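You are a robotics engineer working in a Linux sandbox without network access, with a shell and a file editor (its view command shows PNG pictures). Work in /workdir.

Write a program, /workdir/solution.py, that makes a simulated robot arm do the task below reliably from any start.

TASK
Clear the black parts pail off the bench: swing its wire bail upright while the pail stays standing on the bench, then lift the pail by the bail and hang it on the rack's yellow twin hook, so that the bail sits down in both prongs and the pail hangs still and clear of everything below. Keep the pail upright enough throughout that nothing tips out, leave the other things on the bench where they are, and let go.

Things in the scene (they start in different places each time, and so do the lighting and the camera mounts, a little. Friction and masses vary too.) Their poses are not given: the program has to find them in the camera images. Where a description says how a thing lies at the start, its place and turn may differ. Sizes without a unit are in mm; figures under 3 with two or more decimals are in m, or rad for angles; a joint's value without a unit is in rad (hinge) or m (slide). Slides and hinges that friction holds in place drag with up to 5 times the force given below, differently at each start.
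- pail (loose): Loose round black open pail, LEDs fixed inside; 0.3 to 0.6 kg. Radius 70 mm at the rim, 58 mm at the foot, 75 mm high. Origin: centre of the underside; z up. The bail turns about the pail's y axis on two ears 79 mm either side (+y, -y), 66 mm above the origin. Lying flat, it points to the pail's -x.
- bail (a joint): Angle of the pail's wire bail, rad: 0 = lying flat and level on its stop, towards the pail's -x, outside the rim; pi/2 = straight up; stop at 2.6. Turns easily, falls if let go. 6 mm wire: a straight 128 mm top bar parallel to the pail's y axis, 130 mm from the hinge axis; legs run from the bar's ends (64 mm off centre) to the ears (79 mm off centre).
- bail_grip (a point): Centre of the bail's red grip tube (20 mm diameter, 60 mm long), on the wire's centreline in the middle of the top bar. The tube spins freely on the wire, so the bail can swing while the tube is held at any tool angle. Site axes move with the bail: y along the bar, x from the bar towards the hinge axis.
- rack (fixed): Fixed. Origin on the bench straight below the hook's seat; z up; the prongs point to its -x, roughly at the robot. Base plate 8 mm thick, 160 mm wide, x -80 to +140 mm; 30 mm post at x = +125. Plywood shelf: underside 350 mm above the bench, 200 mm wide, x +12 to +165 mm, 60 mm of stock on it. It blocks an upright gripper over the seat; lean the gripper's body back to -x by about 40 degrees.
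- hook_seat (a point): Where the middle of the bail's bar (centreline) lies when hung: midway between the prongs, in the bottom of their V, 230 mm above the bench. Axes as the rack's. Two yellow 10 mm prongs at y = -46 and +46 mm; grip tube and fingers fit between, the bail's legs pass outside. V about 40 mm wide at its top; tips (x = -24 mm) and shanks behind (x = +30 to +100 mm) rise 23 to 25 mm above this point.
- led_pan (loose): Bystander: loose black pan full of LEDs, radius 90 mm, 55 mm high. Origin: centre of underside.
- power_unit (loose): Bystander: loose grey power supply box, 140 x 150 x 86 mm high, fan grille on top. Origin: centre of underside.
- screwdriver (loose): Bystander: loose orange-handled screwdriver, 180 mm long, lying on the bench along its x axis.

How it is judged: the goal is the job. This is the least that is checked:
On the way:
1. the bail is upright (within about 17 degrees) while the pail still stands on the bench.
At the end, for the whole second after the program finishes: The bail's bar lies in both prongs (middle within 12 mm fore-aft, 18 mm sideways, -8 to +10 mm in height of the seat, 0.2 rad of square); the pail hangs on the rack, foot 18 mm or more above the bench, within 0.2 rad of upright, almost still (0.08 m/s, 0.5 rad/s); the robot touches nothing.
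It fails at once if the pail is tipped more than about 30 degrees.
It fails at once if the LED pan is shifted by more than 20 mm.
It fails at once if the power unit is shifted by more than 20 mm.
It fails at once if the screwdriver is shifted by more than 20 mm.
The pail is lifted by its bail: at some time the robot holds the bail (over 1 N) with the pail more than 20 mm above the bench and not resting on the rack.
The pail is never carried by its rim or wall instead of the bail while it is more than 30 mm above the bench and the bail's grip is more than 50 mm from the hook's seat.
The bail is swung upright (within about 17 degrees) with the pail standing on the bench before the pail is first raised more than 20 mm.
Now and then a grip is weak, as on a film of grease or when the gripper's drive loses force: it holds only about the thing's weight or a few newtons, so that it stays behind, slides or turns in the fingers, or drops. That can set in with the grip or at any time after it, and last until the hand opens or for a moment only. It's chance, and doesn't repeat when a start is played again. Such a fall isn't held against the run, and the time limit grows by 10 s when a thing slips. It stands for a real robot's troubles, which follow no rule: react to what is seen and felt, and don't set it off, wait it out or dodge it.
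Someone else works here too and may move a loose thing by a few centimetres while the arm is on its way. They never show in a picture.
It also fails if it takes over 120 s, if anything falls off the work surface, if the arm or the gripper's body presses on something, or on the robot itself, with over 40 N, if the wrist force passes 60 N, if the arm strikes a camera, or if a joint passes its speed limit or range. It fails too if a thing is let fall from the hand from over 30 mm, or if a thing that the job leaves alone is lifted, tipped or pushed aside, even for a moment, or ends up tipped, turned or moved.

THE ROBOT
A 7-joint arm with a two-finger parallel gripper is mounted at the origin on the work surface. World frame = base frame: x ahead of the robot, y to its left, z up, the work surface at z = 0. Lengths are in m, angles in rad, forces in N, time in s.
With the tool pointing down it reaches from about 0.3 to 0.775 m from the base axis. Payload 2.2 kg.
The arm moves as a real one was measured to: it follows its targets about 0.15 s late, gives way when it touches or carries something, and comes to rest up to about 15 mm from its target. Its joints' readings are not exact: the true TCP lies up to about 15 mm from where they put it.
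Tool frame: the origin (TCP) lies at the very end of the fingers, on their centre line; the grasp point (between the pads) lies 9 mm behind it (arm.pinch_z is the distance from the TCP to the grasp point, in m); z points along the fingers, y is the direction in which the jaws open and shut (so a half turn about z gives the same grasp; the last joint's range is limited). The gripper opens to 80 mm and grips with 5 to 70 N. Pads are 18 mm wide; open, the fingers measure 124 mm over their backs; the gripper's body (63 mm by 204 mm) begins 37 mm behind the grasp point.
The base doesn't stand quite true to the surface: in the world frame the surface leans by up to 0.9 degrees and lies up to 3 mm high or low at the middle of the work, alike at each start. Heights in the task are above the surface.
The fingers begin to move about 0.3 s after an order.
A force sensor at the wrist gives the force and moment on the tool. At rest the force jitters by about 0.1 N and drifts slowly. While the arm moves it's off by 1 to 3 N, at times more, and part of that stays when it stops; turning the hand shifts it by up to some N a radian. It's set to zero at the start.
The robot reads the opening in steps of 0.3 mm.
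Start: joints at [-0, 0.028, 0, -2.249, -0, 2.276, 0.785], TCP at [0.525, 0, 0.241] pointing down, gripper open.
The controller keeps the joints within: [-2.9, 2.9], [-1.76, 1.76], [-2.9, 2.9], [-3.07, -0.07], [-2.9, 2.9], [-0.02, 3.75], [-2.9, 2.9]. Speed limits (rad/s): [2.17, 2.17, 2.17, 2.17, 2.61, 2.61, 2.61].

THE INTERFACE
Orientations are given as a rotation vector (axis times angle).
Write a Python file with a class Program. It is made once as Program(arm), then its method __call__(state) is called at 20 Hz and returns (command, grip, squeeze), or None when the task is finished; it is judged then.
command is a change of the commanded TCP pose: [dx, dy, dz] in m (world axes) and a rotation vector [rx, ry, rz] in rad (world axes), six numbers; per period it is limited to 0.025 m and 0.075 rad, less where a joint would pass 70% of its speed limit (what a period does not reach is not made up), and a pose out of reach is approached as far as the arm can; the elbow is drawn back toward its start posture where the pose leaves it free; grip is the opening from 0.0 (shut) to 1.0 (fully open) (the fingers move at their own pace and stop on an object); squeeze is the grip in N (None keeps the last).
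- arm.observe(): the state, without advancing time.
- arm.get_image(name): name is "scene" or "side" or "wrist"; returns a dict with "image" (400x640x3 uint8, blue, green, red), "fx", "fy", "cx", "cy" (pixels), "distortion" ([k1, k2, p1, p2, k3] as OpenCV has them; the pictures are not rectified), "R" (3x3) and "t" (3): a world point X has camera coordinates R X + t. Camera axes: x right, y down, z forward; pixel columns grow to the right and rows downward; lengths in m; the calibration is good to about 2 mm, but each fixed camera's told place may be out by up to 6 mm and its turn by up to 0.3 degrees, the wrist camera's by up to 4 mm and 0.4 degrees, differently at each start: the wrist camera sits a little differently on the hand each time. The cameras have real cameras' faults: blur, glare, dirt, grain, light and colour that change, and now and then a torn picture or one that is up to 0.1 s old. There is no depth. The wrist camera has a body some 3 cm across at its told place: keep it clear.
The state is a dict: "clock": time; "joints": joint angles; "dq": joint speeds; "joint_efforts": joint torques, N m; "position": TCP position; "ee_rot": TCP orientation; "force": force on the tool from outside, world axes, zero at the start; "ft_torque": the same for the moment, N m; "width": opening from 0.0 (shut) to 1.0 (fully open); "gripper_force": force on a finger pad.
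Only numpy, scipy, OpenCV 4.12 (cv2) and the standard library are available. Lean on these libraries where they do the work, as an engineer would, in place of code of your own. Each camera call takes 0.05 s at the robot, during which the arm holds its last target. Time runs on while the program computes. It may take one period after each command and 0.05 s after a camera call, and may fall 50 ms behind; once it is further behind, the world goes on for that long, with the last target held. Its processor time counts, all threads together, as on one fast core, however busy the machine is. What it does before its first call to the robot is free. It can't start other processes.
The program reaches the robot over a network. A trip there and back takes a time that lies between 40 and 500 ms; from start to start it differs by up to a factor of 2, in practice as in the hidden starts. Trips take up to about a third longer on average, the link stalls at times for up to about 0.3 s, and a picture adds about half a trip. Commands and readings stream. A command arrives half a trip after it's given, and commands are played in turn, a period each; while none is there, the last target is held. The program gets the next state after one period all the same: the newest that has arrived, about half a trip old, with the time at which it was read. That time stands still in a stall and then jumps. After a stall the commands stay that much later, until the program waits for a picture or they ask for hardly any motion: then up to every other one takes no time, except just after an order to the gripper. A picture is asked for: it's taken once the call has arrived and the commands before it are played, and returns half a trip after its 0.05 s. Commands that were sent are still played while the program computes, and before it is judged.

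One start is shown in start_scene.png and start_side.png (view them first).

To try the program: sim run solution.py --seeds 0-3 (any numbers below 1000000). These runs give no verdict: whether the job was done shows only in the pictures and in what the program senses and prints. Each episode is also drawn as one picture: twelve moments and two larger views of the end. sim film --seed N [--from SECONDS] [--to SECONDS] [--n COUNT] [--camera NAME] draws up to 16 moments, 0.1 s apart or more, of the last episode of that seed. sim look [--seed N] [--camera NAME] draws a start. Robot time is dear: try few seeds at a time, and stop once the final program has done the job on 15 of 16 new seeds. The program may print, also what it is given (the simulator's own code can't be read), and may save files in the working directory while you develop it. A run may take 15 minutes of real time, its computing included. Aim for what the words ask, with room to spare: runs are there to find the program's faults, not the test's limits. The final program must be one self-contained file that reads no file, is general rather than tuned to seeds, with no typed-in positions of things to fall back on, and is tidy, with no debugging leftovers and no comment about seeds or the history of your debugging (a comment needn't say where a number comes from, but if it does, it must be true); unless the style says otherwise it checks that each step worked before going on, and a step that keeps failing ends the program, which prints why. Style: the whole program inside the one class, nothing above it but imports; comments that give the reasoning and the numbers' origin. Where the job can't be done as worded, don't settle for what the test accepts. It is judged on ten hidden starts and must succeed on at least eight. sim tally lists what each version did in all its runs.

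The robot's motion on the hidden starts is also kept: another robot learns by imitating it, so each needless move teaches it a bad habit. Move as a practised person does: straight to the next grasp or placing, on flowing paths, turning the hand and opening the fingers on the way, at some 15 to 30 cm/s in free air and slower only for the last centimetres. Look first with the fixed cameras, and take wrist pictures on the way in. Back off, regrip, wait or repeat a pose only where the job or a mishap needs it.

View /workdir/start_scene.png

View /workdir/start_side.png

```bash
cd /workdir; ls -la; sim --help; sim run --help; sim look --help; sim film --help; nproc; python3 -V
```

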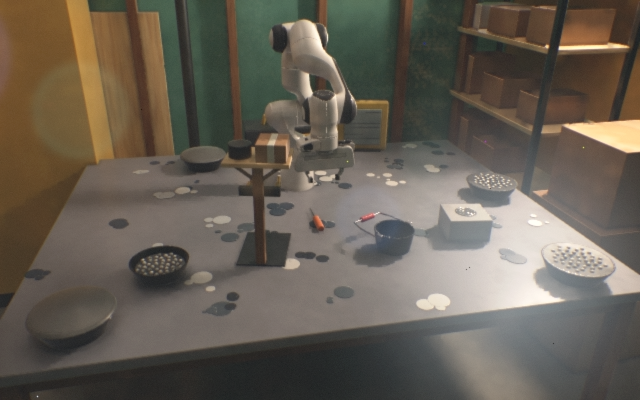

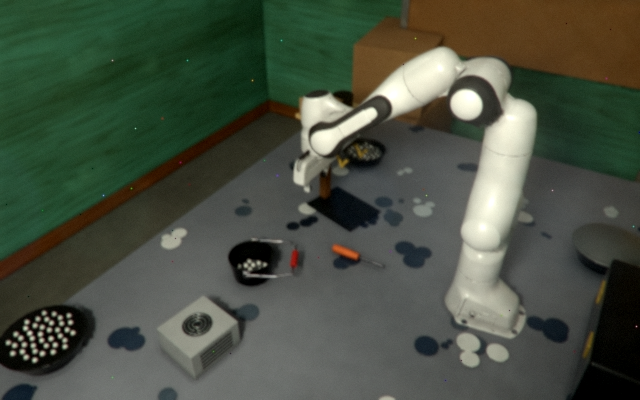

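```text
total 680
drwxr-xr-x  3 agent agent   4096 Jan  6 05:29 .
drwxr-xr-x 23 root  root    4096 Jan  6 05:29 ..
drwxr-xr-x  2 agent agent   4096 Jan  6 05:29 pics
-rw-r--r--  1 agent agent 327112 Jan  1  1970 start_scene.png
-rw-r--r--  1 agent agent 352822 Jan  1  1970 start_side.png
usage: sim [-h] {run,look,film,tally} ...

positional arguments:
  {run,look,film,tally}

options:
  -h, --help            show this help message and exit
usage: sim run [-h] [--seeds SEEDS] [--film] program

positional arguments:
  program

options:
  -h, --help     show this help message and exit
  --seeds SEEDS
  --film
usage: sim look [-h] [--seed SEED] [--camera CAMERA]

options:
  -h, --help       show this help message and exit
  --seed SEED
  --camera CAMERA
usage: sim film [-h] [--seed SEED] [--from START] [--to STOP] [--n N]
                [--camera CAMERA]

options:
  -h, --help       show this help message and exit
  --seed SEED
  --from START
  --to STOP
  --n N
  --camera CAMERA
4
Python 3.13.15
```

```bash
cd /workdir; for s in 0 1 2; do sim look --seed $s; done; sim look --seed 0 --camera wrist; ls pics; sim tally; python3 -c "import scipy,cv2,numpy;print(scipy.__version__,cv2.__version__,numpy.__version__)"; pip list 2>/dev/null
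```

```text
picture: /workdir/pics/look_1.png
picture: /workdir/pics/look_2.png
picture: /workdir/pics/look_3.png
picture: /workdir/pics/look_4.png
look_1.png
look_2.png
look_3.png
look_4.png
no runs yet
1.16.1 4.12.0 2.3.5
```

View /workdir/pics/look_1.png

View /workdir/pics/look_2.png

View /workdir/pics/look_4.png

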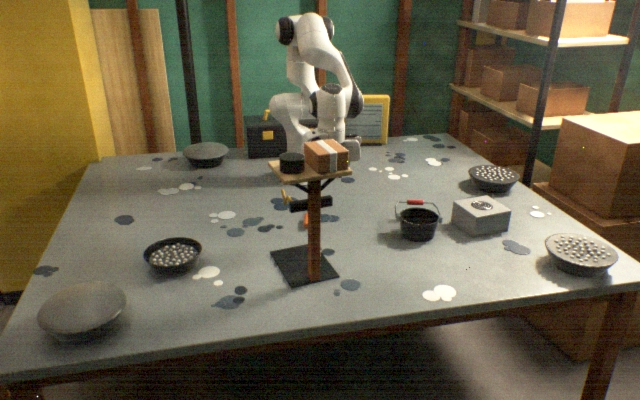

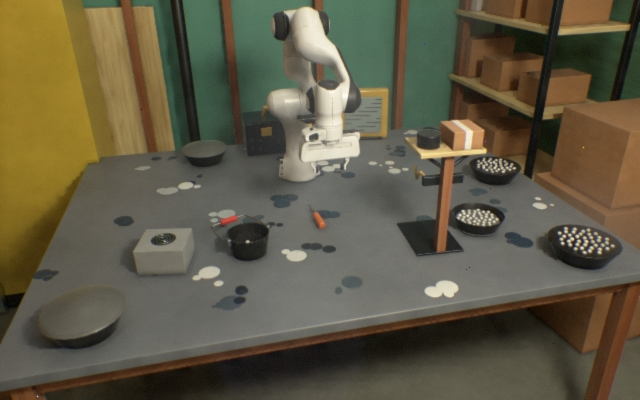

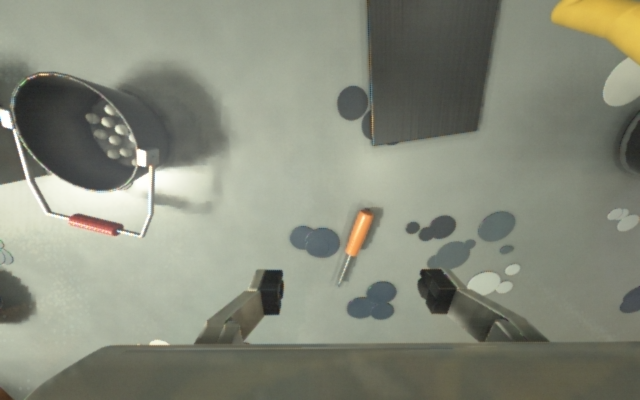

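```bash
cd /workdir; mkdir -p data dev; cat > dev/probe.py <<'E'
import numpy as np, pickle, time, os
class Program:
    def __init__(s, arm):
        s.arm=arm
        print([a for a in dir(arm) if not a.startswith('_')], arm.pinch_z)
    def __call__(s, st):
        d={'st':st}
        for n in ['scene','side','wrist']:
            d[n]=s.arm.get_image(n); print(n, s.arm.observe()['clock'])
        k=len([f for f in os.listdir('/workdir/data') if f.startswith('start')])
        pickle.dump(d,open('/workdir/data/start_%d_%d.pkl'%(k,os.getpid()),'wb'))
        print('saved',k,os.getpid())
        if k==0:
            print(st)
            for n in ['scene','side','wrist']: print(n,{a:b for a,b in d[n].items() if a!='image'})
        return None
E
time sim run dev/probe.py --seeds 0-11; ls data
```

```text
seed 0: ran (3.08 s)
  peaks (forces smoothed over 0.04 s; joint_speed as a share of its limit): {'wrist_N': 0.08, 'joint_speed': 0.0}
  printed:
    ['PlanningError', 'get_image', 'observe', 'pinch_z'] 0.0088
    scene 0.3917
    side 1.0167
    wrist 1.5417
    saved 2 1092
seed 1: ran (2.68 s)
  peaks (forces smoothed over 0.04 s; joint_speed as a share of its limit): {'wrist_N': 0.08, 'joint_speed': 0.0}
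  printed:
    ['PlanningError', 'get_image', 'observe', 'pinch_z'] 0.0088
    scene 0.3333
    side 0.7333
    wrist 1.1667
    saved 1 1091
seed 2: ran (2.7 s)
  peaks (forces smoothed over 0.04 s; joint_speed as a share of its limit): {'wrist_N': 0.08, 'joint_speed': 0.0}
  printed:
    ['PlanningError', 'get_image', 'observe', 'pinch_z'] 0.0088
    scene 0.3
    side 0.7917
    wrist 1.25
    saved 0 1094
    {'clock': 0.0, 'joints': array([-8.94257162e-05,  3.04702831e-02,  1.05869929e-04, -2.24826135e+00,
           -5.73064039e-06,  2.27637544e+00,  7.85401845e-01]), 'dq': array([ 4.97281507e-04,  2.78824062e-04,  4.23388435e-04, -1.08637397e-03,
            3.32004866e-04, -7.24284005e-05,  1.07877010e-04]), 'joint_efforts': array([ -0.46163103, -30.04046347,  -0.38462144,  21.1528625 ,
             0.48550972,   2.38185181,  -0.08916059]), 'position': array([5.24946239e-01, 8.27758437e-06, 2.39906553e-01]), 'ee_rot': array([ 3.14158932e+00,  2.40044344e-05, -3.70109296e-03]), 'force': array([0., 0., 0.]), 'ft_torque': array([ 0.00139593,  0.00728265, -0.00396641]), 'gripper_force': 0.0, 'width': 1.0017391304347827}
    scene {'fx': 510.33333333333337, 'fy': 510.33333333333337, 'cx': 319.5, 'cy': 197.38888888888889, 'distortion': array([0.0297, 0.    , 0.    , 0.    , 0.    ]), 'R': array([[ 0.21873649,  0.97529443,  0.03090496],
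           [ 0.41083732, -0.06332122, -0.90950707],
           [-0.88508025,  0.2116393 , -0.41453801]]), 't': array([-0.11195838, -0.05925804,  2.25484775])}
    side {'fx': 510.33333333333337, 'fy': 510.33333333333337, 'cx': 319.5, 'cy': 197.38888888888889, 'distortion': array([0.0297, 0.    , 0.    , 0.    , 0.    ]), 'R': array([[-0.84943749, -0.5276662 ,  0.00493156],
           [-0.31857009,  0.50533926, -0.80196342],
           [ 0.42067689, -0.68278885, -0.59735278]]), 't': array([0.42598798, 0.29951797, 1.50216134])}
    wrist {'fx': 196.80666666666664, 'fy': 196.4333333333333, 'cx': 317.02, 'cy': 201.84, 'distortion': array([0., 0., 0., 0., 0.]), 'R': array([[-4.84314852e-04, -9.99999396e-01, -9.86312380e-04],
           [-9.24183871e-01,  7.08761157e-05,  3.81947859e-01],
           [-3.81947559e-01,  1.09651701e-03, -9.24183348e-01]]), 't': array([0.01902575, 0.4366214 , 0.53888818])}
seed 3: ran (2.87 s)
  peaks (forces smoothed over 0.04 s; joint_speed as a share of its limit): {'wrist_N': 0.08, 'joint_speed': 0.0}
  printed:
    ['PlanningError', 'get_image', 'observe', 'pinch_z'] 0.0088
    scene 0.375
    side 0.8333
    wrist 1.4167
    saved 3 1098
seed 4: ran (2.69 s)
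  peaks (forces smoothed over 0.04 s; joint_speed as a share of its limit): {'wrist_N': 0.08, 'joint_speed': 0.0}
  printed:
    ['PlanningError', 'get_image', 'observe', 'pinch_z'] 0.0088
    scene 0.3417
    side 0.8417
    wrist 1.2667
    saved 4 1647
seed 5: ran (2.93 s)
  peaks (forces smoothed over 0.04 s; joint_speed as a share of its limit): {'wrist_N': 0.08, 'joint_speed': 0.0}
  printed:
    ['PlanningError', 'get_image', 'observe', 'pinch_z'] 0.0088
    scene 0.4833
    side 1.0
    wrist 1.475
    saved 5 1655
seed 6: ran (2.93 s)
  peaks (forces smoothed over 0.04 s; joint_speed as a share of its limit): {'wrist_N': 0.08, 'joint_speed': 0.0}
  printed:
    ['PlanningError', 'get_image', 'observe', 'pinch_z'] 0.0088
    scene 0.35
    side 0.85
    wrist 1.475
    saved 6 1658
seed 7: ran (2.81 s)
  peaks (forces smoothed over 0.04 s; joint_speed as a share of its limit): {'wrist_N': 0.08, 'joint_speed': 0.0}
  printed:
    ['PlanningError', 'get_image', 'observe', 'pinch_z'] 0.0088
    scene 0.3833
    side 0.8833
    wrist 1.275
    saved 7 1661
seed 8: ran (2.65 s)
  peaks (forces smoothed over 0.04 s; joint_speed as a share of its limit): {'wrist_N': 0.08, 'joint_speed': 0.0}
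  printed:
    ['PlanningError', 'get_image', 'observe', 'pinch_z'] 0.0088
    scene 0.3417
    side 0.775
    wrist 1.2333
    saved 8 2170
seed 9: ran (2.59 s)
  peaks (forces smoothed over 0.04 s; joint_speed as a share of its limit): {'wrist_N': 0.08, 'joint_speed': 0.0}
  printed:
    ['PlanningError', 'get_image', 'observe', 'pinch_z'] 0.0088
    scene 0.3417
    side 0.725
    wrist 1.1583
    saved 10 2173
seed 10: ran (2.55 s)
  peaks (forces smoothed over 0.04 s; joint_speed as a share of its limit): {'wrist_N': 0.08, 'joint_speed': 0.0}
  printed:
    ['PlanningError', 'get_image', 'observe', 'pinch_z'] 0.0088
    scene 0.2667
    side 0.6333
    wrist 1.1167
    saved 9 2176
seed 11: ran (2.55 s)
  peaks (forces smoothed over 0.04 s; joint_speed as a share of its limit): {'wrist_N': 0.08, 'joint_speed': 0.0}
  printed:
    ['PlanningError', 'get_image', 'observe', 'pinch_z'] 0.0088
    scene 0.325
    side 0.6583
    wrist 1.125
    saved 11 2264
12 run
start_0_1094.pkl
start_10_2173.pkl
start_11_2264.pkl
start_1_1091.pkl
start_2_1092.pkl
start_3_1098.pkl
start_4_1647.pkl
start_5_1655.pkl
start_6_1658.pkl
start_7_1661.pkl
start_8_2170.pkl
start_9_2176.pkl

real	0m12.322s
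user	0m0.027s
sys	0m0.000s
```

```bash
cd /workdir/data; mv start_2_1092.pkl s0.pkl; mv start_1_1091.pkl s1.pkl; mv start_0_1094.pkl s2.pkl; for i in 3 4 5 6 7 8 11; do mv start_${i}_*.pkl s$i.pkl; done; mv start_10_*.pkl s9.pkl; mv start_9_* s10.pkl; cd ..; cat > dev/m.py <<'E'
import pickle,cv2,numpy as np
D=[pickle.load(open(f'data/s{i}.pkl','rb')) for i in range(12)]
for n in ['scene','side','wrist']:
    cv2.imwrite(f'pics/all_{n}.png',np.vstack([np.hstack([D[r*3+c][n]['image'] for c in range(3)]) for r in range(4)]))
    for d in D[:4]: print(n,(-d[n]['R'].T@d[n]['t']).round(4), d[n]['fx'],d[n]['distortion'])
E
python3 dev/m.py
```

View /workdir/pics/all_scene.png

View /workdir/pics/all_side.png

View /workdir/pics/all_wrist.png

```text
scene [ 2.072  -0.3981  0.8894] 510.33333333333337 [0.0297 0.     0.     0.     0.    ]
scene [ 2.0562 -0.3773  0.8901] 510.33333333333337 [0.0297 0.     0.     0.     0.    ]
scene [ 2.0446 -0.3718  0.8843] 510.33333333333337 [0.0297 0.     0.     0.     0.    ]
scene [ 2.0616 -0.372   0.885 ] 510.33333333333337 [0.0297 0.     0.     0.     0.    ]
side [-0.1761  1.0908  1.1314] 510.33333333333337 [0.0297 0.     0.     0.     0.    ]
side [-0.1596  1.0883  1.1272] 510.33333333333337 [0.0297 0.     0.     0.     0.    ]
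side [-0.1747  1.0991  1.1354] 510.33333333333337 [0.0297 0.     0.     0.     0.    ]
side [-0.1587  1.1014  1.1243] 510.33333333333337 [0.0297 0.     0.     0.     0.    ]
wrist [0.6094 0.0184 0.3313] 196.80666666666664 [0. 0. 0. 0. 0.]
wrist [0.6094 0.0184 0.3313] 196.80666666666664 [0. 0. 0. 0. 0.]
wrist [0.6094 0.0184 0.3313] 196.80666666666664 [0. 0. 0. 0. 0.]
wrist [0.6094 0.0184 0.3313] 196.80666666666664 [0. 0. 0. 0. 0.]
```

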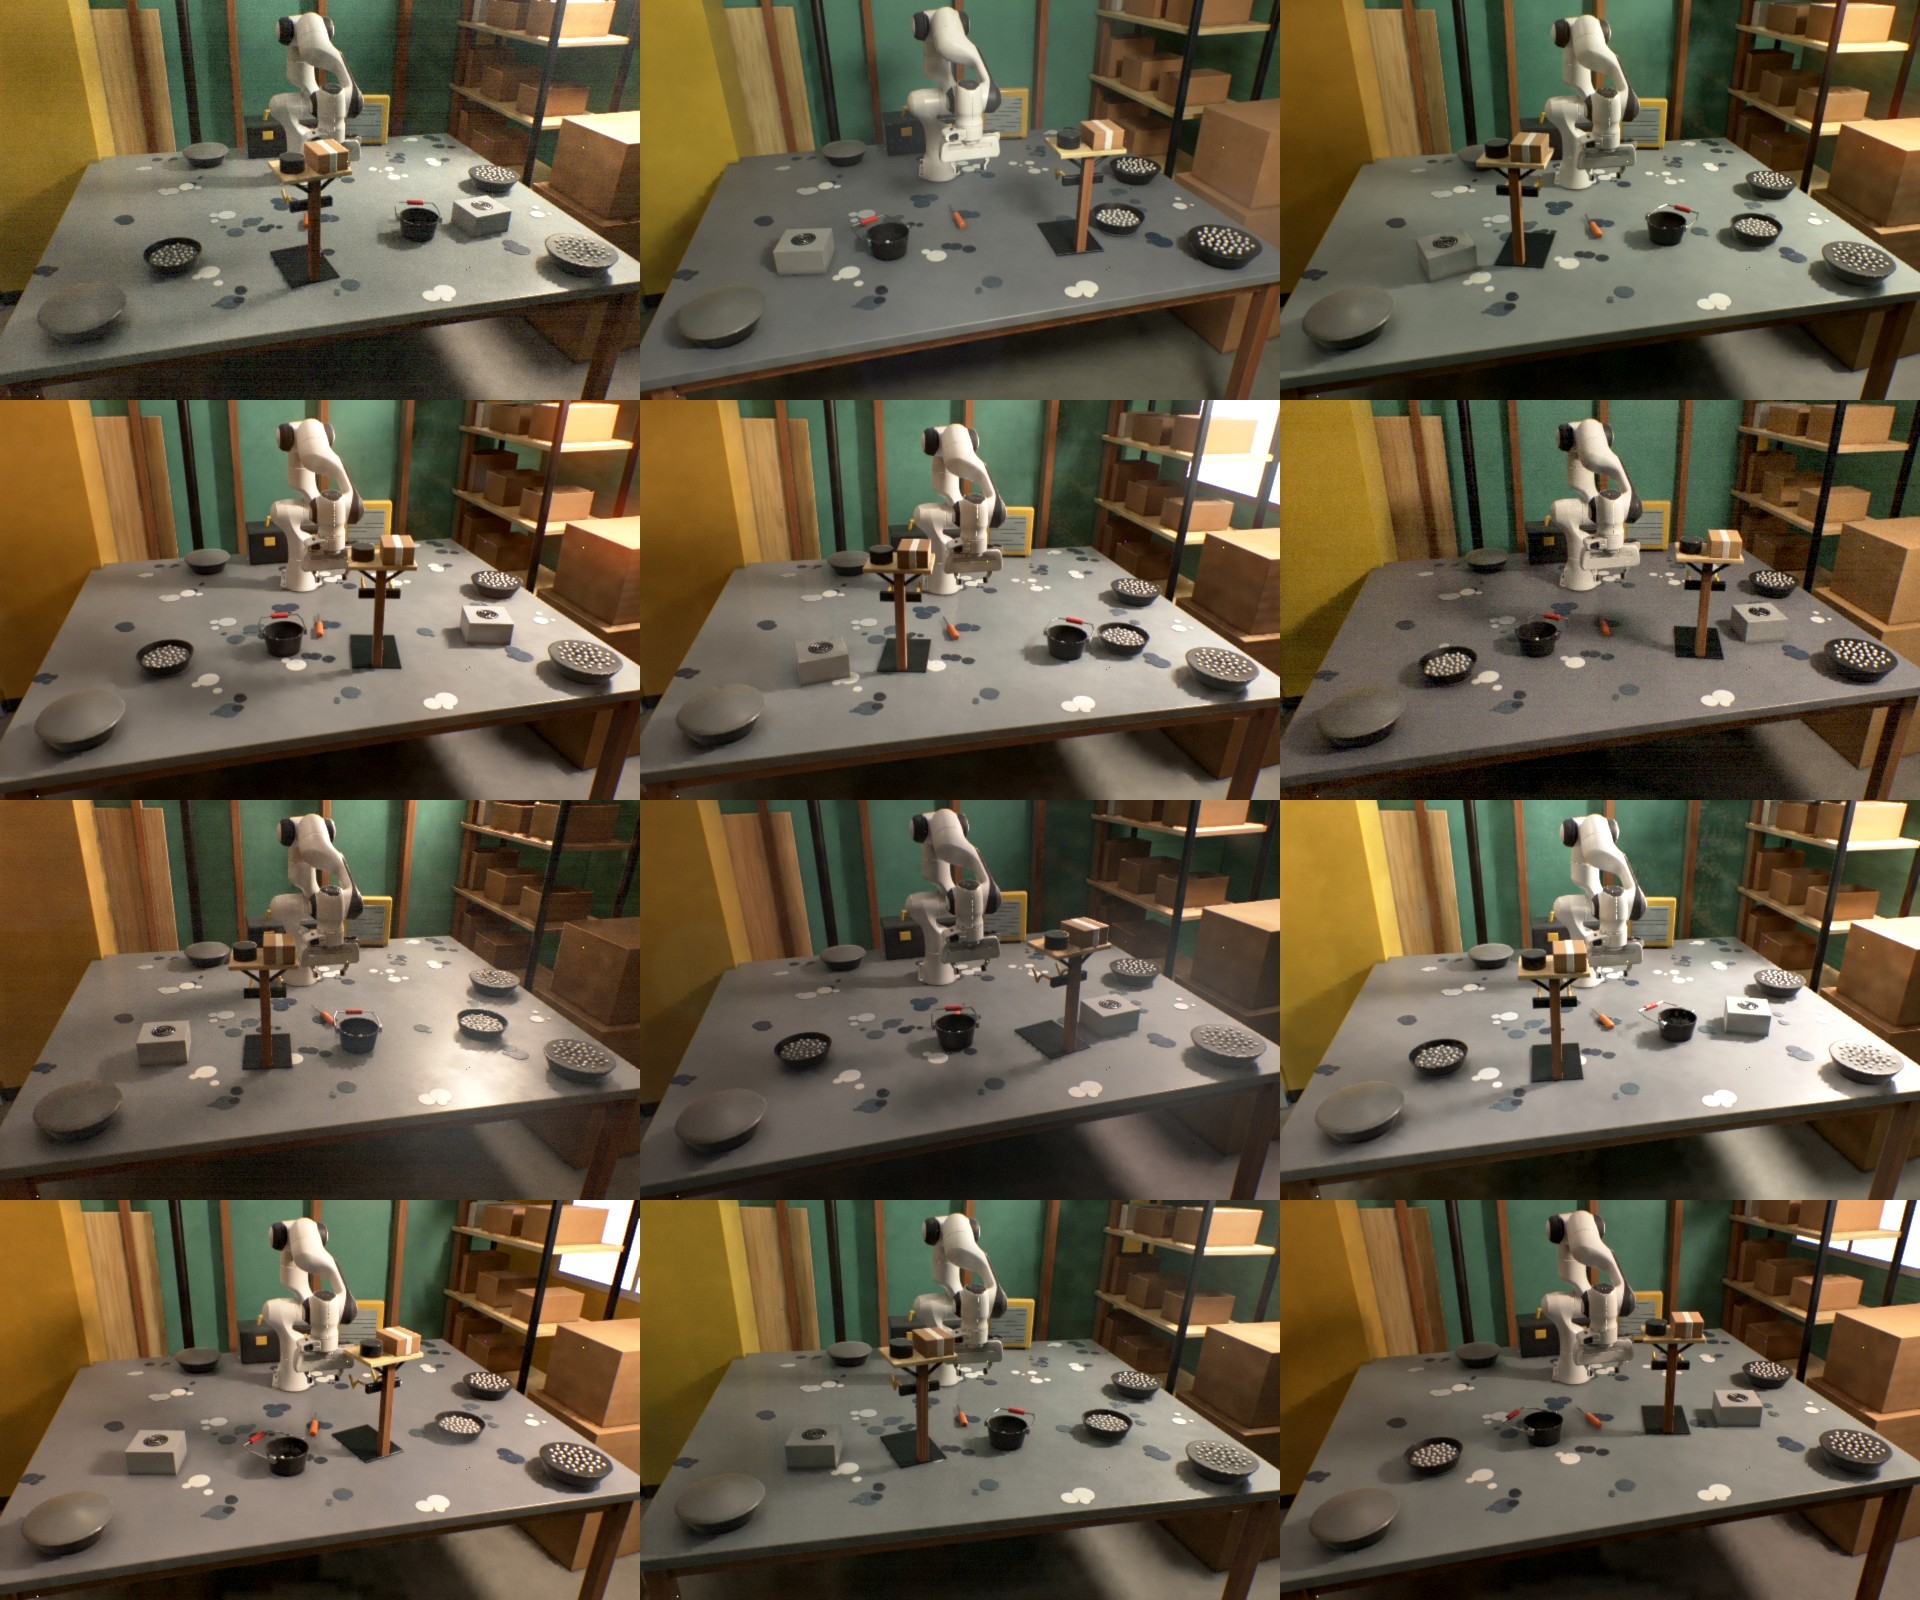

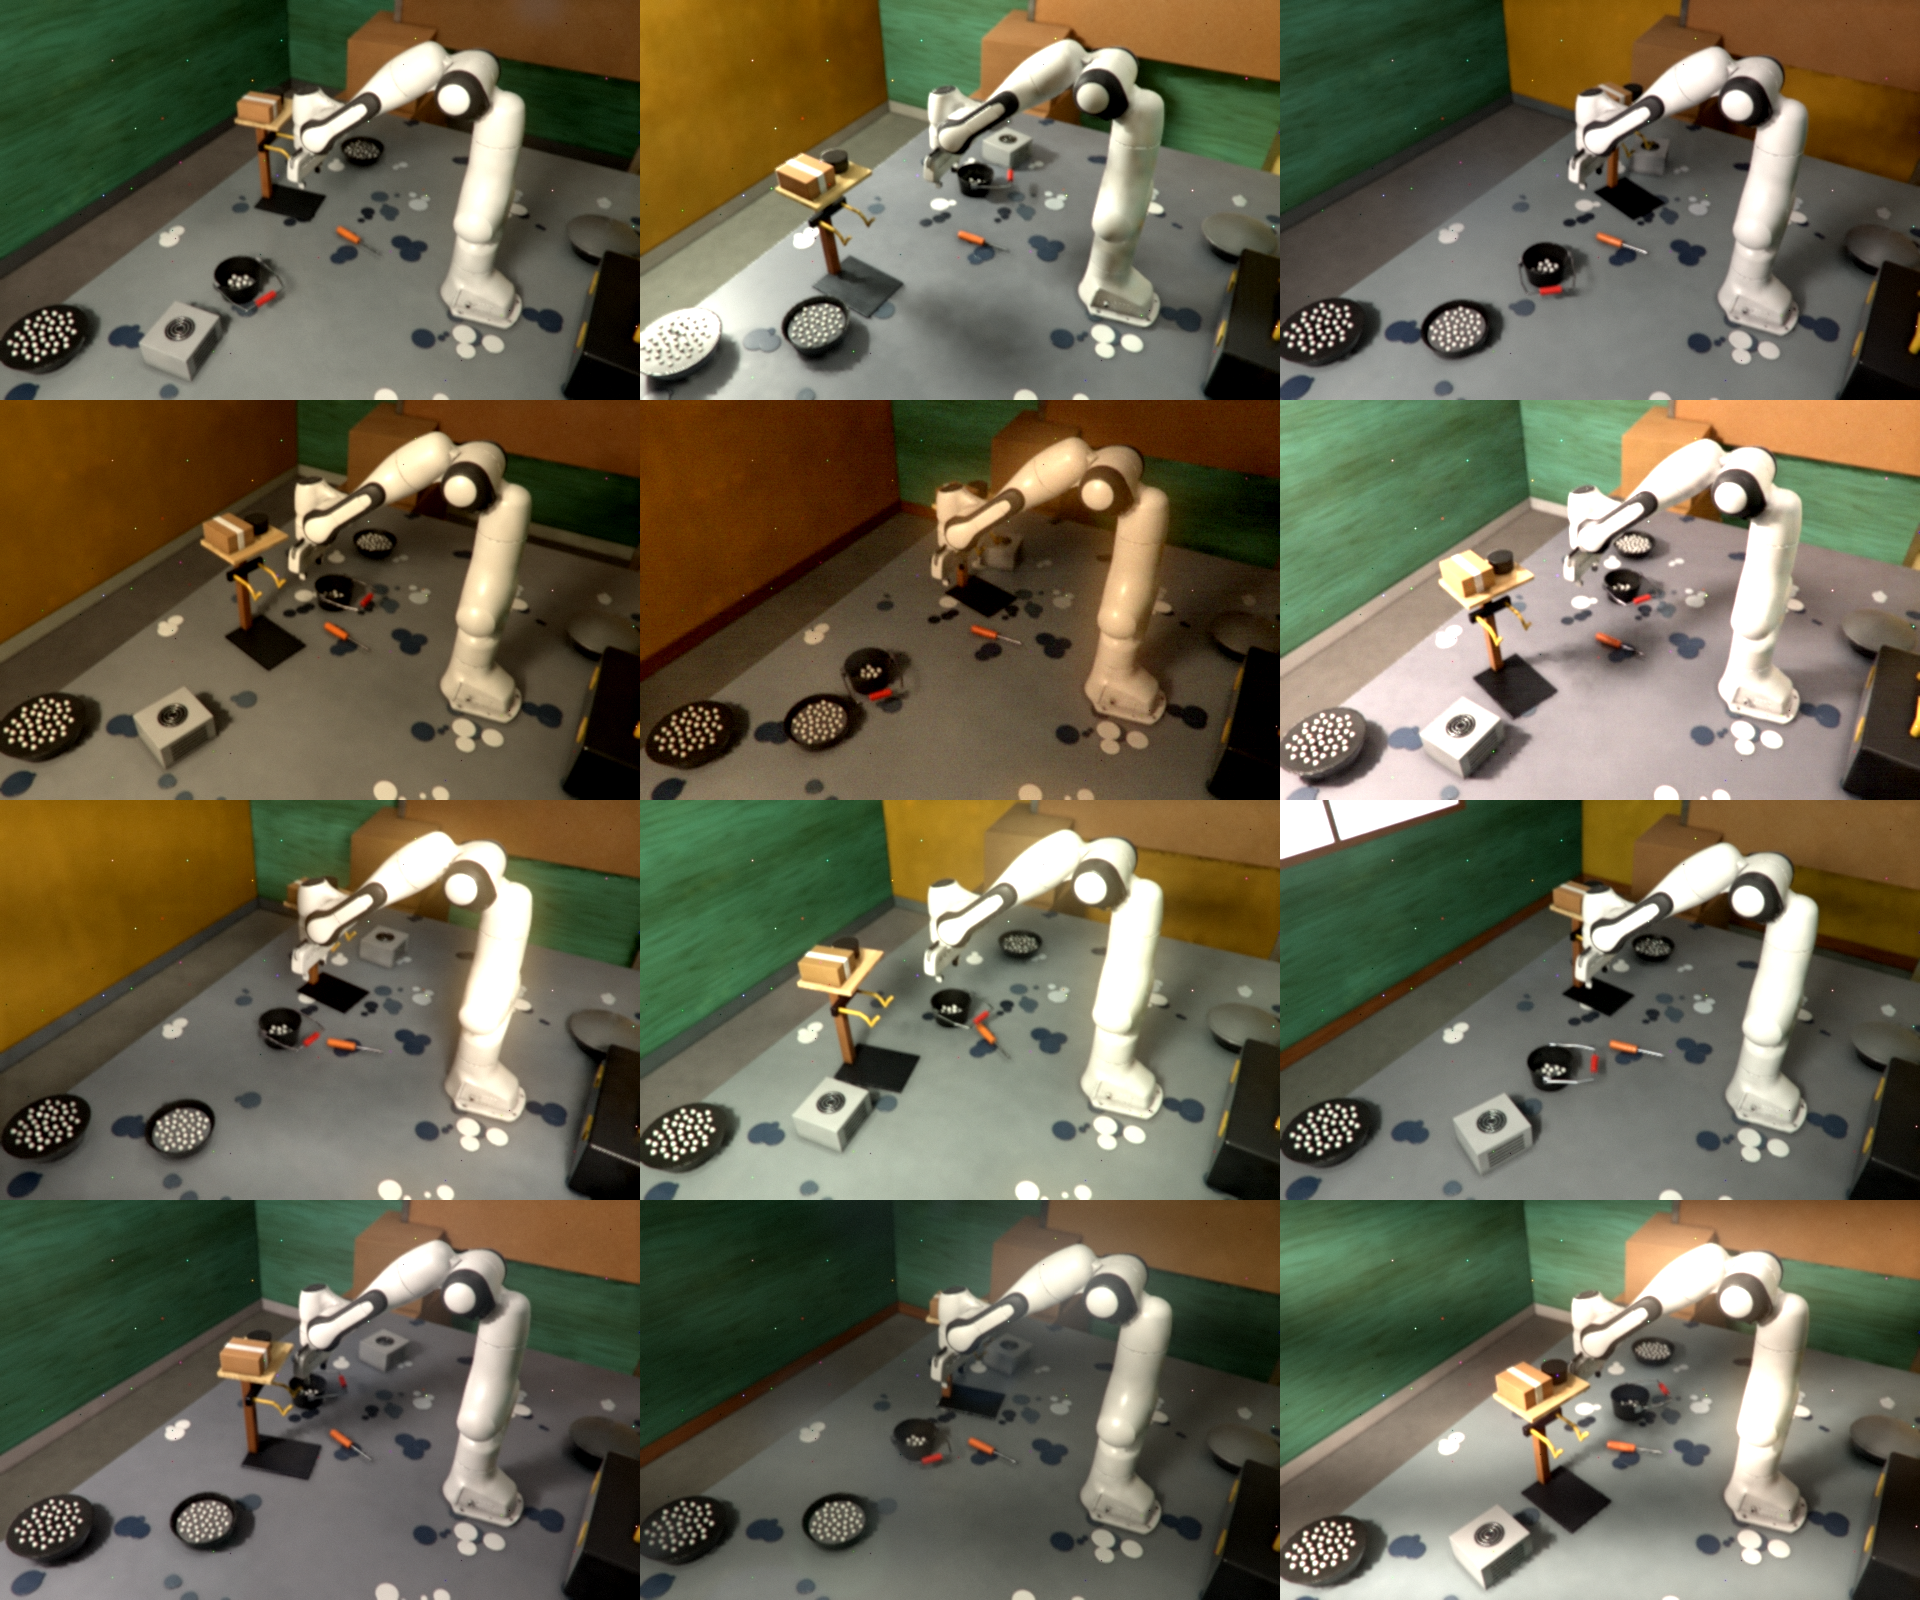

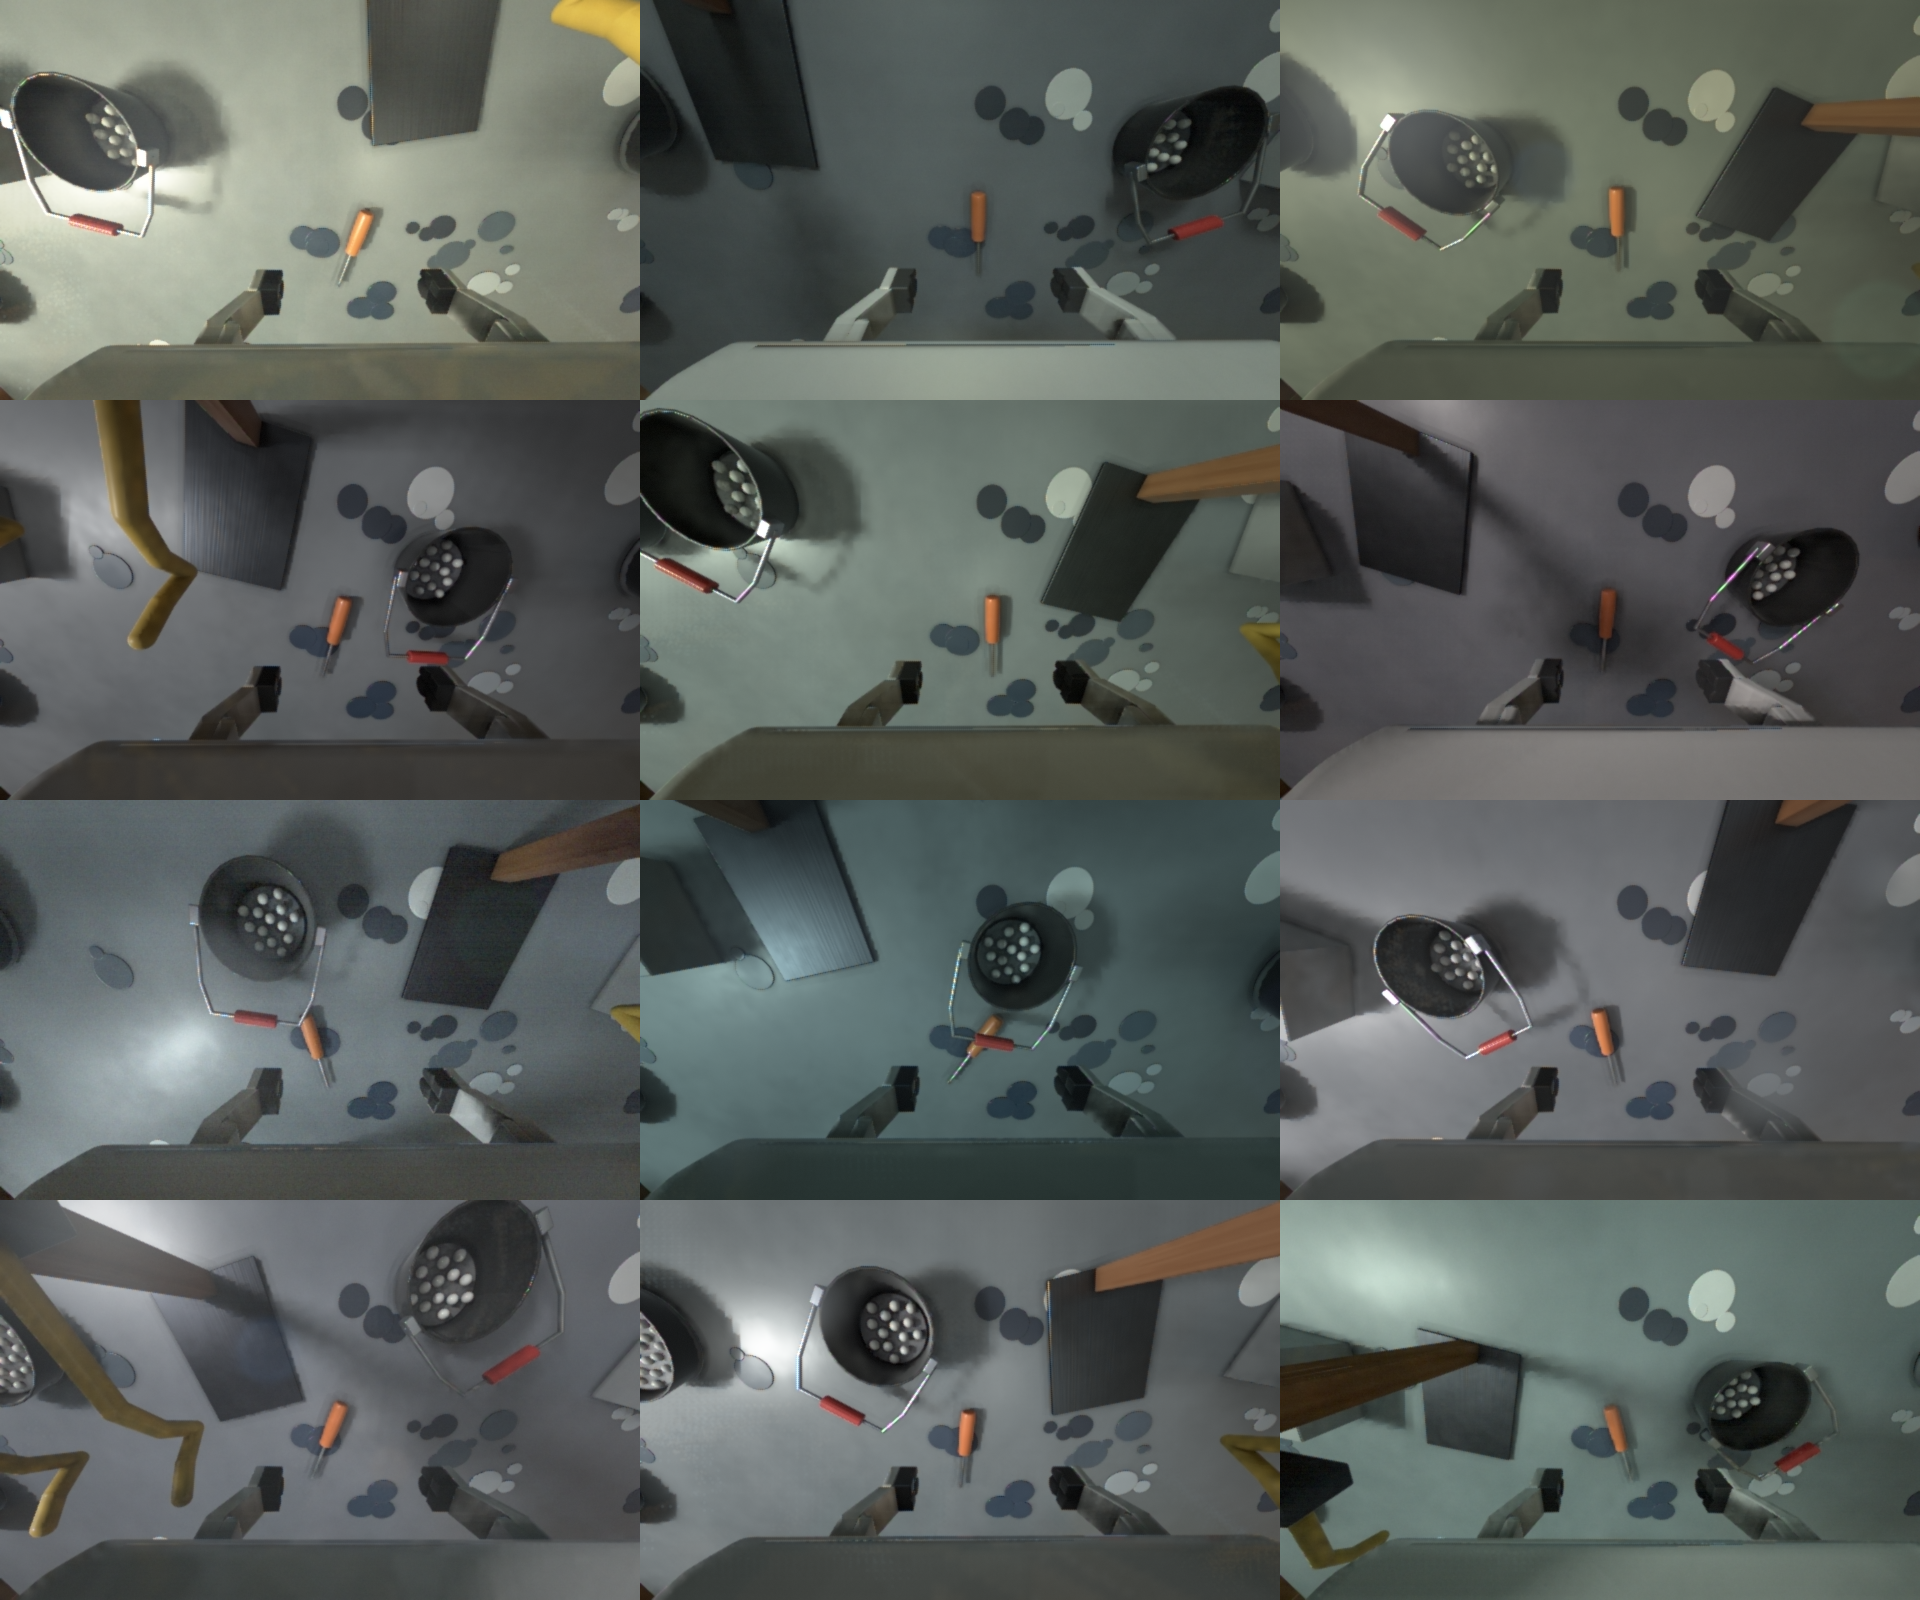

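```bash
cd /workdir; cat > dev/z.py <<'E'
import pickle,cv2,numpy as np
from scipy.spatial.transform import Rotation as Ro
D=[pickle.load(open(f'data/s{i}.pkl','rb')) for i in range(12)]
def crop(i,n,x0,y0,w,h,k): return cv2.resize(D[i][n]['image'][y0:y0+h,x0:x0+w],None,fx=k,fy=k,interpolation=cv2.INTER_CUBIC)
a=np.hstack([crop(1,'scene',280,95,100,90,7),crop(7,'scene',370,105,120,90,7)])
b=np.hstack([crop(7,'side',150,130,110,140,7),crop(3,'side',190,100,110,140,7)])
cv2.imwrite('pics/z.png',np.vstack([a,b]))
d=D[0];Rt=Ro.from_rotvec(d['st']['ee_rot']).as_matrix();w=d['wrist']
print(Rt.T@(-w['R'].T@w['t']-d['st']['position']),w['R']@Rt)
E
python3 dev/z.py
```

View /workdir/pics/z.png

```text
[ 0.08419672 -0.01839356 -0.09157581] [[-4.73527780e-04  9.99999404e-01  9.84156563e-04]
 [-9.25087525e-01 -6.43173328e-05 -3.79753956e-01]
 [-3.79753666e-01 -1.09025501e-03  9.25087004e-01]]
```

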